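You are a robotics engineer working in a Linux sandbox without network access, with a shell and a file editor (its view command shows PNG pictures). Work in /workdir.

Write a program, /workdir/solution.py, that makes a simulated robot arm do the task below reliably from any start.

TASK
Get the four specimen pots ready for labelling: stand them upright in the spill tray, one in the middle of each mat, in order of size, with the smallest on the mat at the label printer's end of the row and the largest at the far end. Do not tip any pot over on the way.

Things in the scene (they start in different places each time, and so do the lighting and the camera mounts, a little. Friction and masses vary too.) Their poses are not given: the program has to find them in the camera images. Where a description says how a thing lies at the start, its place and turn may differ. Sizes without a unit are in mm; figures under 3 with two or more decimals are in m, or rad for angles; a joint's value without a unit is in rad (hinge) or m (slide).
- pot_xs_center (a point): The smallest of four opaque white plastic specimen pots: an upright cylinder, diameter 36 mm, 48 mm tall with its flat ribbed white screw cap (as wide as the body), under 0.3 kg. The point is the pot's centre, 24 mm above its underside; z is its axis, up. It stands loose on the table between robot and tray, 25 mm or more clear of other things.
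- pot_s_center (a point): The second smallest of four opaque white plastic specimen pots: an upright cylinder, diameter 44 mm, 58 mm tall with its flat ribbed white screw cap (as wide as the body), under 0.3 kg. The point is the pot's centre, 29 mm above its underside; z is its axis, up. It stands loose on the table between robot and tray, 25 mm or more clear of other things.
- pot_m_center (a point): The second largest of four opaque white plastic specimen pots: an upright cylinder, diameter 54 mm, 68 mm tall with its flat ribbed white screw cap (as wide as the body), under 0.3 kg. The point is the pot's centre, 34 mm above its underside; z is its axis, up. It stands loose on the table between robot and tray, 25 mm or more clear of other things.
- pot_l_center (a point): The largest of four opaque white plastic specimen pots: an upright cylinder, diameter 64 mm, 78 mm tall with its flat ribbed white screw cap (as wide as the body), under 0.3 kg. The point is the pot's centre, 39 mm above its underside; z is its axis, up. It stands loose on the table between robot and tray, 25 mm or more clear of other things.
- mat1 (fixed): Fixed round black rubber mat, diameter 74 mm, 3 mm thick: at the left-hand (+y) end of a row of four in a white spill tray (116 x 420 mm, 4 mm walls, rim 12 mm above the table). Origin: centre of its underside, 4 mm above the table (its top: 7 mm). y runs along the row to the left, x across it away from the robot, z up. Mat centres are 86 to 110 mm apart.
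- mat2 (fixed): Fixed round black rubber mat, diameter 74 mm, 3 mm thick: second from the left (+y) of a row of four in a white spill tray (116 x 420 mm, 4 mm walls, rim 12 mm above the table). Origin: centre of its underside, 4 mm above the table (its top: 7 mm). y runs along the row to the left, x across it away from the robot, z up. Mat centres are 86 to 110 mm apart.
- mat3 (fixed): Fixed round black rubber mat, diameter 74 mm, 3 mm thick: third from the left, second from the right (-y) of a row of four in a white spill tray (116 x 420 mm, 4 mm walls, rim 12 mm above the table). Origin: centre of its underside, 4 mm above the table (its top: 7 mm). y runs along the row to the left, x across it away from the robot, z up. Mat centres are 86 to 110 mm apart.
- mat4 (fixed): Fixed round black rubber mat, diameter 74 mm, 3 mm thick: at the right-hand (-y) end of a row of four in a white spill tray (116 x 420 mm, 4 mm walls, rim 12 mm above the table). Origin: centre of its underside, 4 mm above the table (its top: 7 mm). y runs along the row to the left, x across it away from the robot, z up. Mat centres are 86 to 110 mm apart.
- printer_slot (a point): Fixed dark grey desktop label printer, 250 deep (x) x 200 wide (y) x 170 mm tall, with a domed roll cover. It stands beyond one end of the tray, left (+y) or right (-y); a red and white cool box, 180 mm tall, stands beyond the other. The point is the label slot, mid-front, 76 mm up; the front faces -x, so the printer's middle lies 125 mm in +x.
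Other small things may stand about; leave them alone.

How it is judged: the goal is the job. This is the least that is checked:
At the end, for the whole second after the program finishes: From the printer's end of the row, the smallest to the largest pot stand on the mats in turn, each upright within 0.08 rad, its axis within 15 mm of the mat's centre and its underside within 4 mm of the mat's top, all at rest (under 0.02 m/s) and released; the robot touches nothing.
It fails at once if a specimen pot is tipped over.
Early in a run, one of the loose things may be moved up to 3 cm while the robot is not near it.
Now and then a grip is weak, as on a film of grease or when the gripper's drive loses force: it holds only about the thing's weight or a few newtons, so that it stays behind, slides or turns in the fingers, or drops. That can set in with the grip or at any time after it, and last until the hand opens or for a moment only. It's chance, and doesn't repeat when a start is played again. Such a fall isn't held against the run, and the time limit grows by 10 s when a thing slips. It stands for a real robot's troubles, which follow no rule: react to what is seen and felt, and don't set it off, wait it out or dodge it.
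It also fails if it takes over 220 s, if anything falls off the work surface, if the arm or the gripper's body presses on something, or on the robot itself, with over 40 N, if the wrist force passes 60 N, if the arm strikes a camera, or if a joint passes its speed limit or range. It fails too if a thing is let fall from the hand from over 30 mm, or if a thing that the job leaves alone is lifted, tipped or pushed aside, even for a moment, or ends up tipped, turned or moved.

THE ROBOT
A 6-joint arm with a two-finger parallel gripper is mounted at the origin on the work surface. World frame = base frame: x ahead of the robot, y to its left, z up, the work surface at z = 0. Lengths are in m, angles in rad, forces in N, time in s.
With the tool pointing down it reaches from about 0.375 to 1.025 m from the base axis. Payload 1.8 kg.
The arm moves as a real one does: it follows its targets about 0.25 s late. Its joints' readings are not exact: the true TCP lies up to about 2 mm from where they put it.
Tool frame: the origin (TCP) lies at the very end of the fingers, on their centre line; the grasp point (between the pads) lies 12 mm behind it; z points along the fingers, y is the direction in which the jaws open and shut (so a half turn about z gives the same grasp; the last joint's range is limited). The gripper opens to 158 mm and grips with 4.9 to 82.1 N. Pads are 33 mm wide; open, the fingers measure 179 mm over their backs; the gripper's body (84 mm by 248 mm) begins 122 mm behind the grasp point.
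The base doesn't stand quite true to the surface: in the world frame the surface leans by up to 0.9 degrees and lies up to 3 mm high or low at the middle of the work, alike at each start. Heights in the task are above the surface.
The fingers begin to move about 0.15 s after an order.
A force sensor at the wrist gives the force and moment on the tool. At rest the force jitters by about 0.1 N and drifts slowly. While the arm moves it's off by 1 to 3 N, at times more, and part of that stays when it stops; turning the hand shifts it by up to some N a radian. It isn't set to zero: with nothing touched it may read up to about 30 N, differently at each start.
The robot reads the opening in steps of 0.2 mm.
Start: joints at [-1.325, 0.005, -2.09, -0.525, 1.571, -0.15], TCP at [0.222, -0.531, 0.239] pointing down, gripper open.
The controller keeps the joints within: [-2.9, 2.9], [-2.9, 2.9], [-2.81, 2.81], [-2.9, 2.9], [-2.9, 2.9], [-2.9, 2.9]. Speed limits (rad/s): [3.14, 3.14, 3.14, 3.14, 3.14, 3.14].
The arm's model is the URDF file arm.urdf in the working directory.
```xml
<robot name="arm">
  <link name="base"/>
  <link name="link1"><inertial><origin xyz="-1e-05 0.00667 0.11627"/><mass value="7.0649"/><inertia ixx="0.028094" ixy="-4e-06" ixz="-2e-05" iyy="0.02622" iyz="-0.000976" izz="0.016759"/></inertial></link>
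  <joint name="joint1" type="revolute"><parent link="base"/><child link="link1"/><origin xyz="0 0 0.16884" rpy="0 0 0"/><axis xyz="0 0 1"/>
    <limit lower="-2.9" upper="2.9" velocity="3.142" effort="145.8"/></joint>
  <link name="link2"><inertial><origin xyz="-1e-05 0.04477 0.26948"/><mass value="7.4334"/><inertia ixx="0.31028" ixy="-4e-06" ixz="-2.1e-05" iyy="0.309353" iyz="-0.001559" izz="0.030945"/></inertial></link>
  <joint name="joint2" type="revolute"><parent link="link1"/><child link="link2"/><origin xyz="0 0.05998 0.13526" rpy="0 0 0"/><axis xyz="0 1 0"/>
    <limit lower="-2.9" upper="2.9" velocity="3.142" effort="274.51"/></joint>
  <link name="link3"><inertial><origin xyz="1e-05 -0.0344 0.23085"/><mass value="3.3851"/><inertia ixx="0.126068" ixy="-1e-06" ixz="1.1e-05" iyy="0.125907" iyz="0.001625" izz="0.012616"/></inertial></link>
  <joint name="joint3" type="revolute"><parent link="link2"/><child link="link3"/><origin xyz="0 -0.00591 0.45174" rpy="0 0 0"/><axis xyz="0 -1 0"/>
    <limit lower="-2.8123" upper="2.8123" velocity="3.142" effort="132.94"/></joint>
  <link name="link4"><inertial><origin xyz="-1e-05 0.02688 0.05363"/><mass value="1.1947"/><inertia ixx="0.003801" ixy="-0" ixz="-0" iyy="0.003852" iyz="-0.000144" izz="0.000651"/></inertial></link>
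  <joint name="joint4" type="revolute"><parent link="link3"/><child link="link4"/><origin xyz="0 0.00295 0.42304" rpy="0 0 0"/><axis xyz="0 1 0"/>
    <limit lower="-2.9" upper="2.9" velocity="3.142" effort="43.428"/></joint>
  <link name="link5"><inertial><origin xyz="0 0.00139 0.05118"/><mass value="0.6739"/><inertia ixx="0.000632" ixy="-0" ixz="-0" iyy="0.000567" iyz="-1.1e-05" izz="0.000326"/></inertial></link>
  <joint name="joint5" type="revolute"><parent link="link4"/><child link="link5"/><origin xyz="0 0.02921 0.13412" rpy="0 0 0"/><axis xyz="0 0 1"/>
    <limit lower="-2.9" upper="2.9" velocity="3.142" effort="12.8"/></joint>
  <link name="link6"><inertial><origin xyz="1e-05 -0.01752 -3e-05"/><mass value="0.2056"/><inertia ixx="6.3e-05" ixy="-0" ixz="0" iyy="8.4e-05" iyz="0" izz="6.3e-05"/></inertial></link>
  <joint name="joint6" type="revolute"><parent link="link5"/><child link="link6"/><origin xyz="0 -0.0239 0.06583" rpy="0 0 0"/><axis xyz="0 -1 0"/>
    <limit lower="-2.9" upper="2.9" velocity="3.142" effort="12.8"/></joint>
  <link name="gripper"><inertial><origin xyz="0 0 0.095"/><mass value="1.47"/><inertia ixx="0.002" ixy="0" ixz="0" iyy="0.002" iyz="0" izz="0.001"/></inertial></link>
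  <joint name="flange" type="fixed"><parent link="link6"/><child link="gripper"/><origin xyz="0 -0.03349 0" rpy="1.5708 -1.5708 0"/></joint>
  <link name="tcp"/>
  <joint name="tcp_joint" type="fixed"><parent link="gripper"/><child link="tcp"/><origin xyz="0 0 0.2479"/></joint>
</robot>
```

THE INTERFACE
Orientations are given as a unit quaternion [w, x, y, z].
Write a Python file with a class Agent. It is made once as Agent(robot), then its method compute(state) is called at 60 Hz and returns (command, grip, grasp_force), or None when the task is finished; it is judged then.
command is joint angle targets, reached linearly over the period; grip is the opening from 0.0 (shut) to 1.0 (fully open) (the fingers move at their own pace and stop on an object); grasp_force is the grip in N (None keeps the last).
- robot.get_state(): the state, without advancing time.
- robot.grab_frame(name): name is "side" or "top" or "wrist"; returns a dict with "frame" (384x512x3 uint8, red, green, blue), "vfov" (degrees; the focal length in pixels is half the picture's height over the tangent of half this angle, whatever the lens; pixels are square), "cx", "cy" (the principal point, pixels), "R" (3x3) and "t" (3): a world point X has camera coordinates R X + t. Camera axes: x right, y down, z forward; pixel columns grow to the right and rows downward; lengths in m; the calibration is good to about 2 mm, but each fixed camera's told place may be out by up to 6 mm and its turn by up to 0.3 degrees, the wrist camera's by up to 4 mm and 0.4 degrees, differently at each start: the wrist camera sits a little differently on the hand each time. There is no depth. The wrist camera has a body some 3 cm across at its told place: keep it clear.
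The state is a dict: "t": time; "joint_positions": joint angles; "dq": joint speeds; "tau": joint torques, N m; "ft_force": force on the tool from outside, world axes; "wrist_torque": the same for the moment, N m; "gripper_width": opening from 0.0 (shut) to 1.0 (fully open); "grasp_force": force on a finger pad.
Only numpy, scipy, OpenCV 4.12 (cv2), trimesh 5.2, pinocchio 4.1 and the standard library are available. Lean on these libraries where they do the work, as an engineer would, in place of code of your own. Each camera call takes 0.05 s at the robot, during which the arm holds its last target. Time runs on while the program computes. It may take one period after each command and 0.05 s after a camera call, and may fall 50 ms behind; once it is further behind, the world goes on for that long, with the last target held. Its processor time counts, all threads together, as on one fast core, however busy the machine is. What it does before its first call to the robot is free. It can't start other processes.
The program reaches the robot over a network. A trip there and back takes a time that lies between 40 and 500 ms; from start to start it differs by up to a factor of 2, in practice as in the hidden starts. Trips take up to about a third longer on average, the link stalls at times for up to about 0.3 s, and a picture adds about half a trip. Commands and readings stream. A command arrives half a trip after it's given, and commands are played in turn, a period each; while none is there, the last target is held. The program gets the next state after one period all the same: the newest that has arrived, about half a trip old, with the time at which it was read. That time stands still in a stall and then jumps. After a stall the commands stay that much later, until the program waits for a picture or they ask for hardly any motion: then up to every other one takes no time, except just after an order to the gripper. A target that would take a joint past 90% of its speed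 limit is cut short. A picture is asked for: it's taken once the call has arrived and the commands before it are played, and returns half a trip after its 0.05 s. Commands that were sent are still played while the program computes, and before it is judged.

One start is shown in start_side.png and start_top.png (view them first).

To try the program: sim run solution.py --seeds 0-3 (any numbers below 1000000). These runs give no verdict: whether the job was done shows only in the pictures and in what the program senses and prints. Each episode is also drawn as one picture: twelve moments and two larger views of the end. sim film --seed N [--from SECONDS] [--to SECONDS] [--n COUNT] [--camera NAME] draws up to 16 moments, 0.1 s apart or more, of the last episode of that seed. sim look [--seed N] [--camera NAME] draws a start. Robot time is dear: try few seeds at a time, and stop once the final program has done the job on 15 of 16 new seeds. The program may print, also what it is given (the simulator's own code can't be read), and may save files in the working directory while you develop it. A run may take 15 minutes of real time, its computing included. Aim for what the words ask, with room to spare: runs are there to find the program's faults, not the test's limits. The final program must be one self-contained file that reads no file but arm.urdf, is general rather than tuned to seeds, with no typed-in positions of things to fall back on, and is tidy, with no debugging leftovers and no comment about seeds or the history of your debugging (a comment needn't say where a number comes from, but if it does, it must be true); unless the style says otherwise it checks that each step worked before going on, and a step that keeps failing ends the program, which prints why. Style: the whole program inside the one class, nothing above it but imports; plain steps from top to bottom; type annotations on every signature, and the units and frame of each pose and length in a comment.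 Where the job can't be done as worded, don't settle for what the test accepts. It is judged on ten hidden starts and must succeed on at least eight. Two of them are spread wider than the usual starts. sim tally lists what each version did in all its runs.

View /workdir/start_side.png

View /workdir/start_top.png

```bash
cd /workdir; ls -la; sim --help; sim run --help; sim look --help; sim film --help; nproc; python3 -c "import cv2,pinocchio,scipy;print(cv2.__version__)"
```

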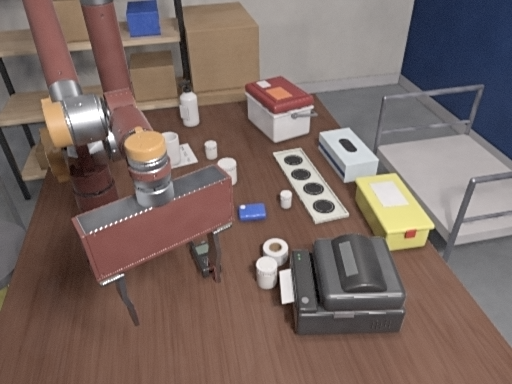

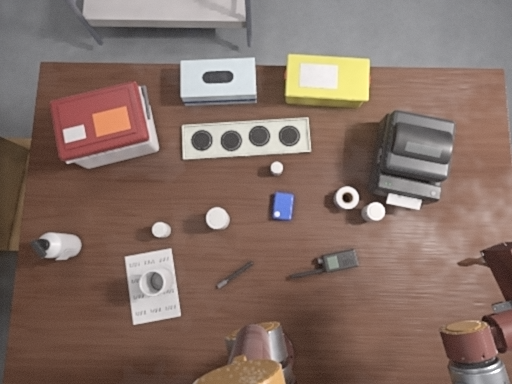

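```text
total 540
drwxr-xr-x  3 agent agent   4096 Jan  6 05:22 .
drwxr-xr-x 23 root  root    4096 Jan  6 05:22 ..
-rw-r--r--  1 agent agent   3046 Jan  1  1970 arm.urdf
drwxr-xr-x  2 agent agent   4096 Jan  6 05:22 pics
-rw-r--r--  1 agent agent 269055 Jan  1  1970 start_side.png
-rw-r--r--  1 agent agent 264722 Jan  1  1970 start_top.png
usage: sim [-h] {run,look,film,tally} ...

positional arguments:
  {run,look,film,tally}

options:
  -h, --help            show this help message and exit
usage: sim run [-h] [--seeds SEEDS] [--film] program

positional arguments:
  program

options:
  -h, --help     show this help message and exit
  --seeds SEEDS
  --film
usage: sim look [-h] [--seed SEED] [--camera CAMERA]

options:
  -h, --help       show this help message and exit
  --seed SEED
  --camera CAMERA
usage: sim film [-h] [--seed SEED] [--from START] [--to STOP] [--n N]
                [--camera CAMERA]

options:
  -h, --help       show this help message and exit
  --seed SEED
  --from START
  --to STOP
  --n N
  --camera CAMERA
4
4.12.0
```

```bash
cd /workdir; for s in 1 2 3 4 5 6 7 8; do sim look --seed $s --camera top; done; sim look --seed 1 --camera wrist; sim look --seed 1; ls pics; sim tally
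```

```text
picture: /workdir/pics/look_1.png
picture: /workdir/pics/look_2.png
picture: /workdir/pics/look_3.png
picture: /workdir/pics/look_4.png
picture: /workdir/pics/look_5.png
picture: /workdir/pics/look_6.png
picture: /workdir/pics/look_7.png
picture: /workdir/pics/look_8.png
picture: /workdir/pics/look_9.png
picture: /workdir/pics/look_10.png
look_1.png
look_10.png
look_2.png
look_3.png
look_4.png
look_5.png
look_6.png
look_7.png
look_8.png
look_9.png
no runs yet
```

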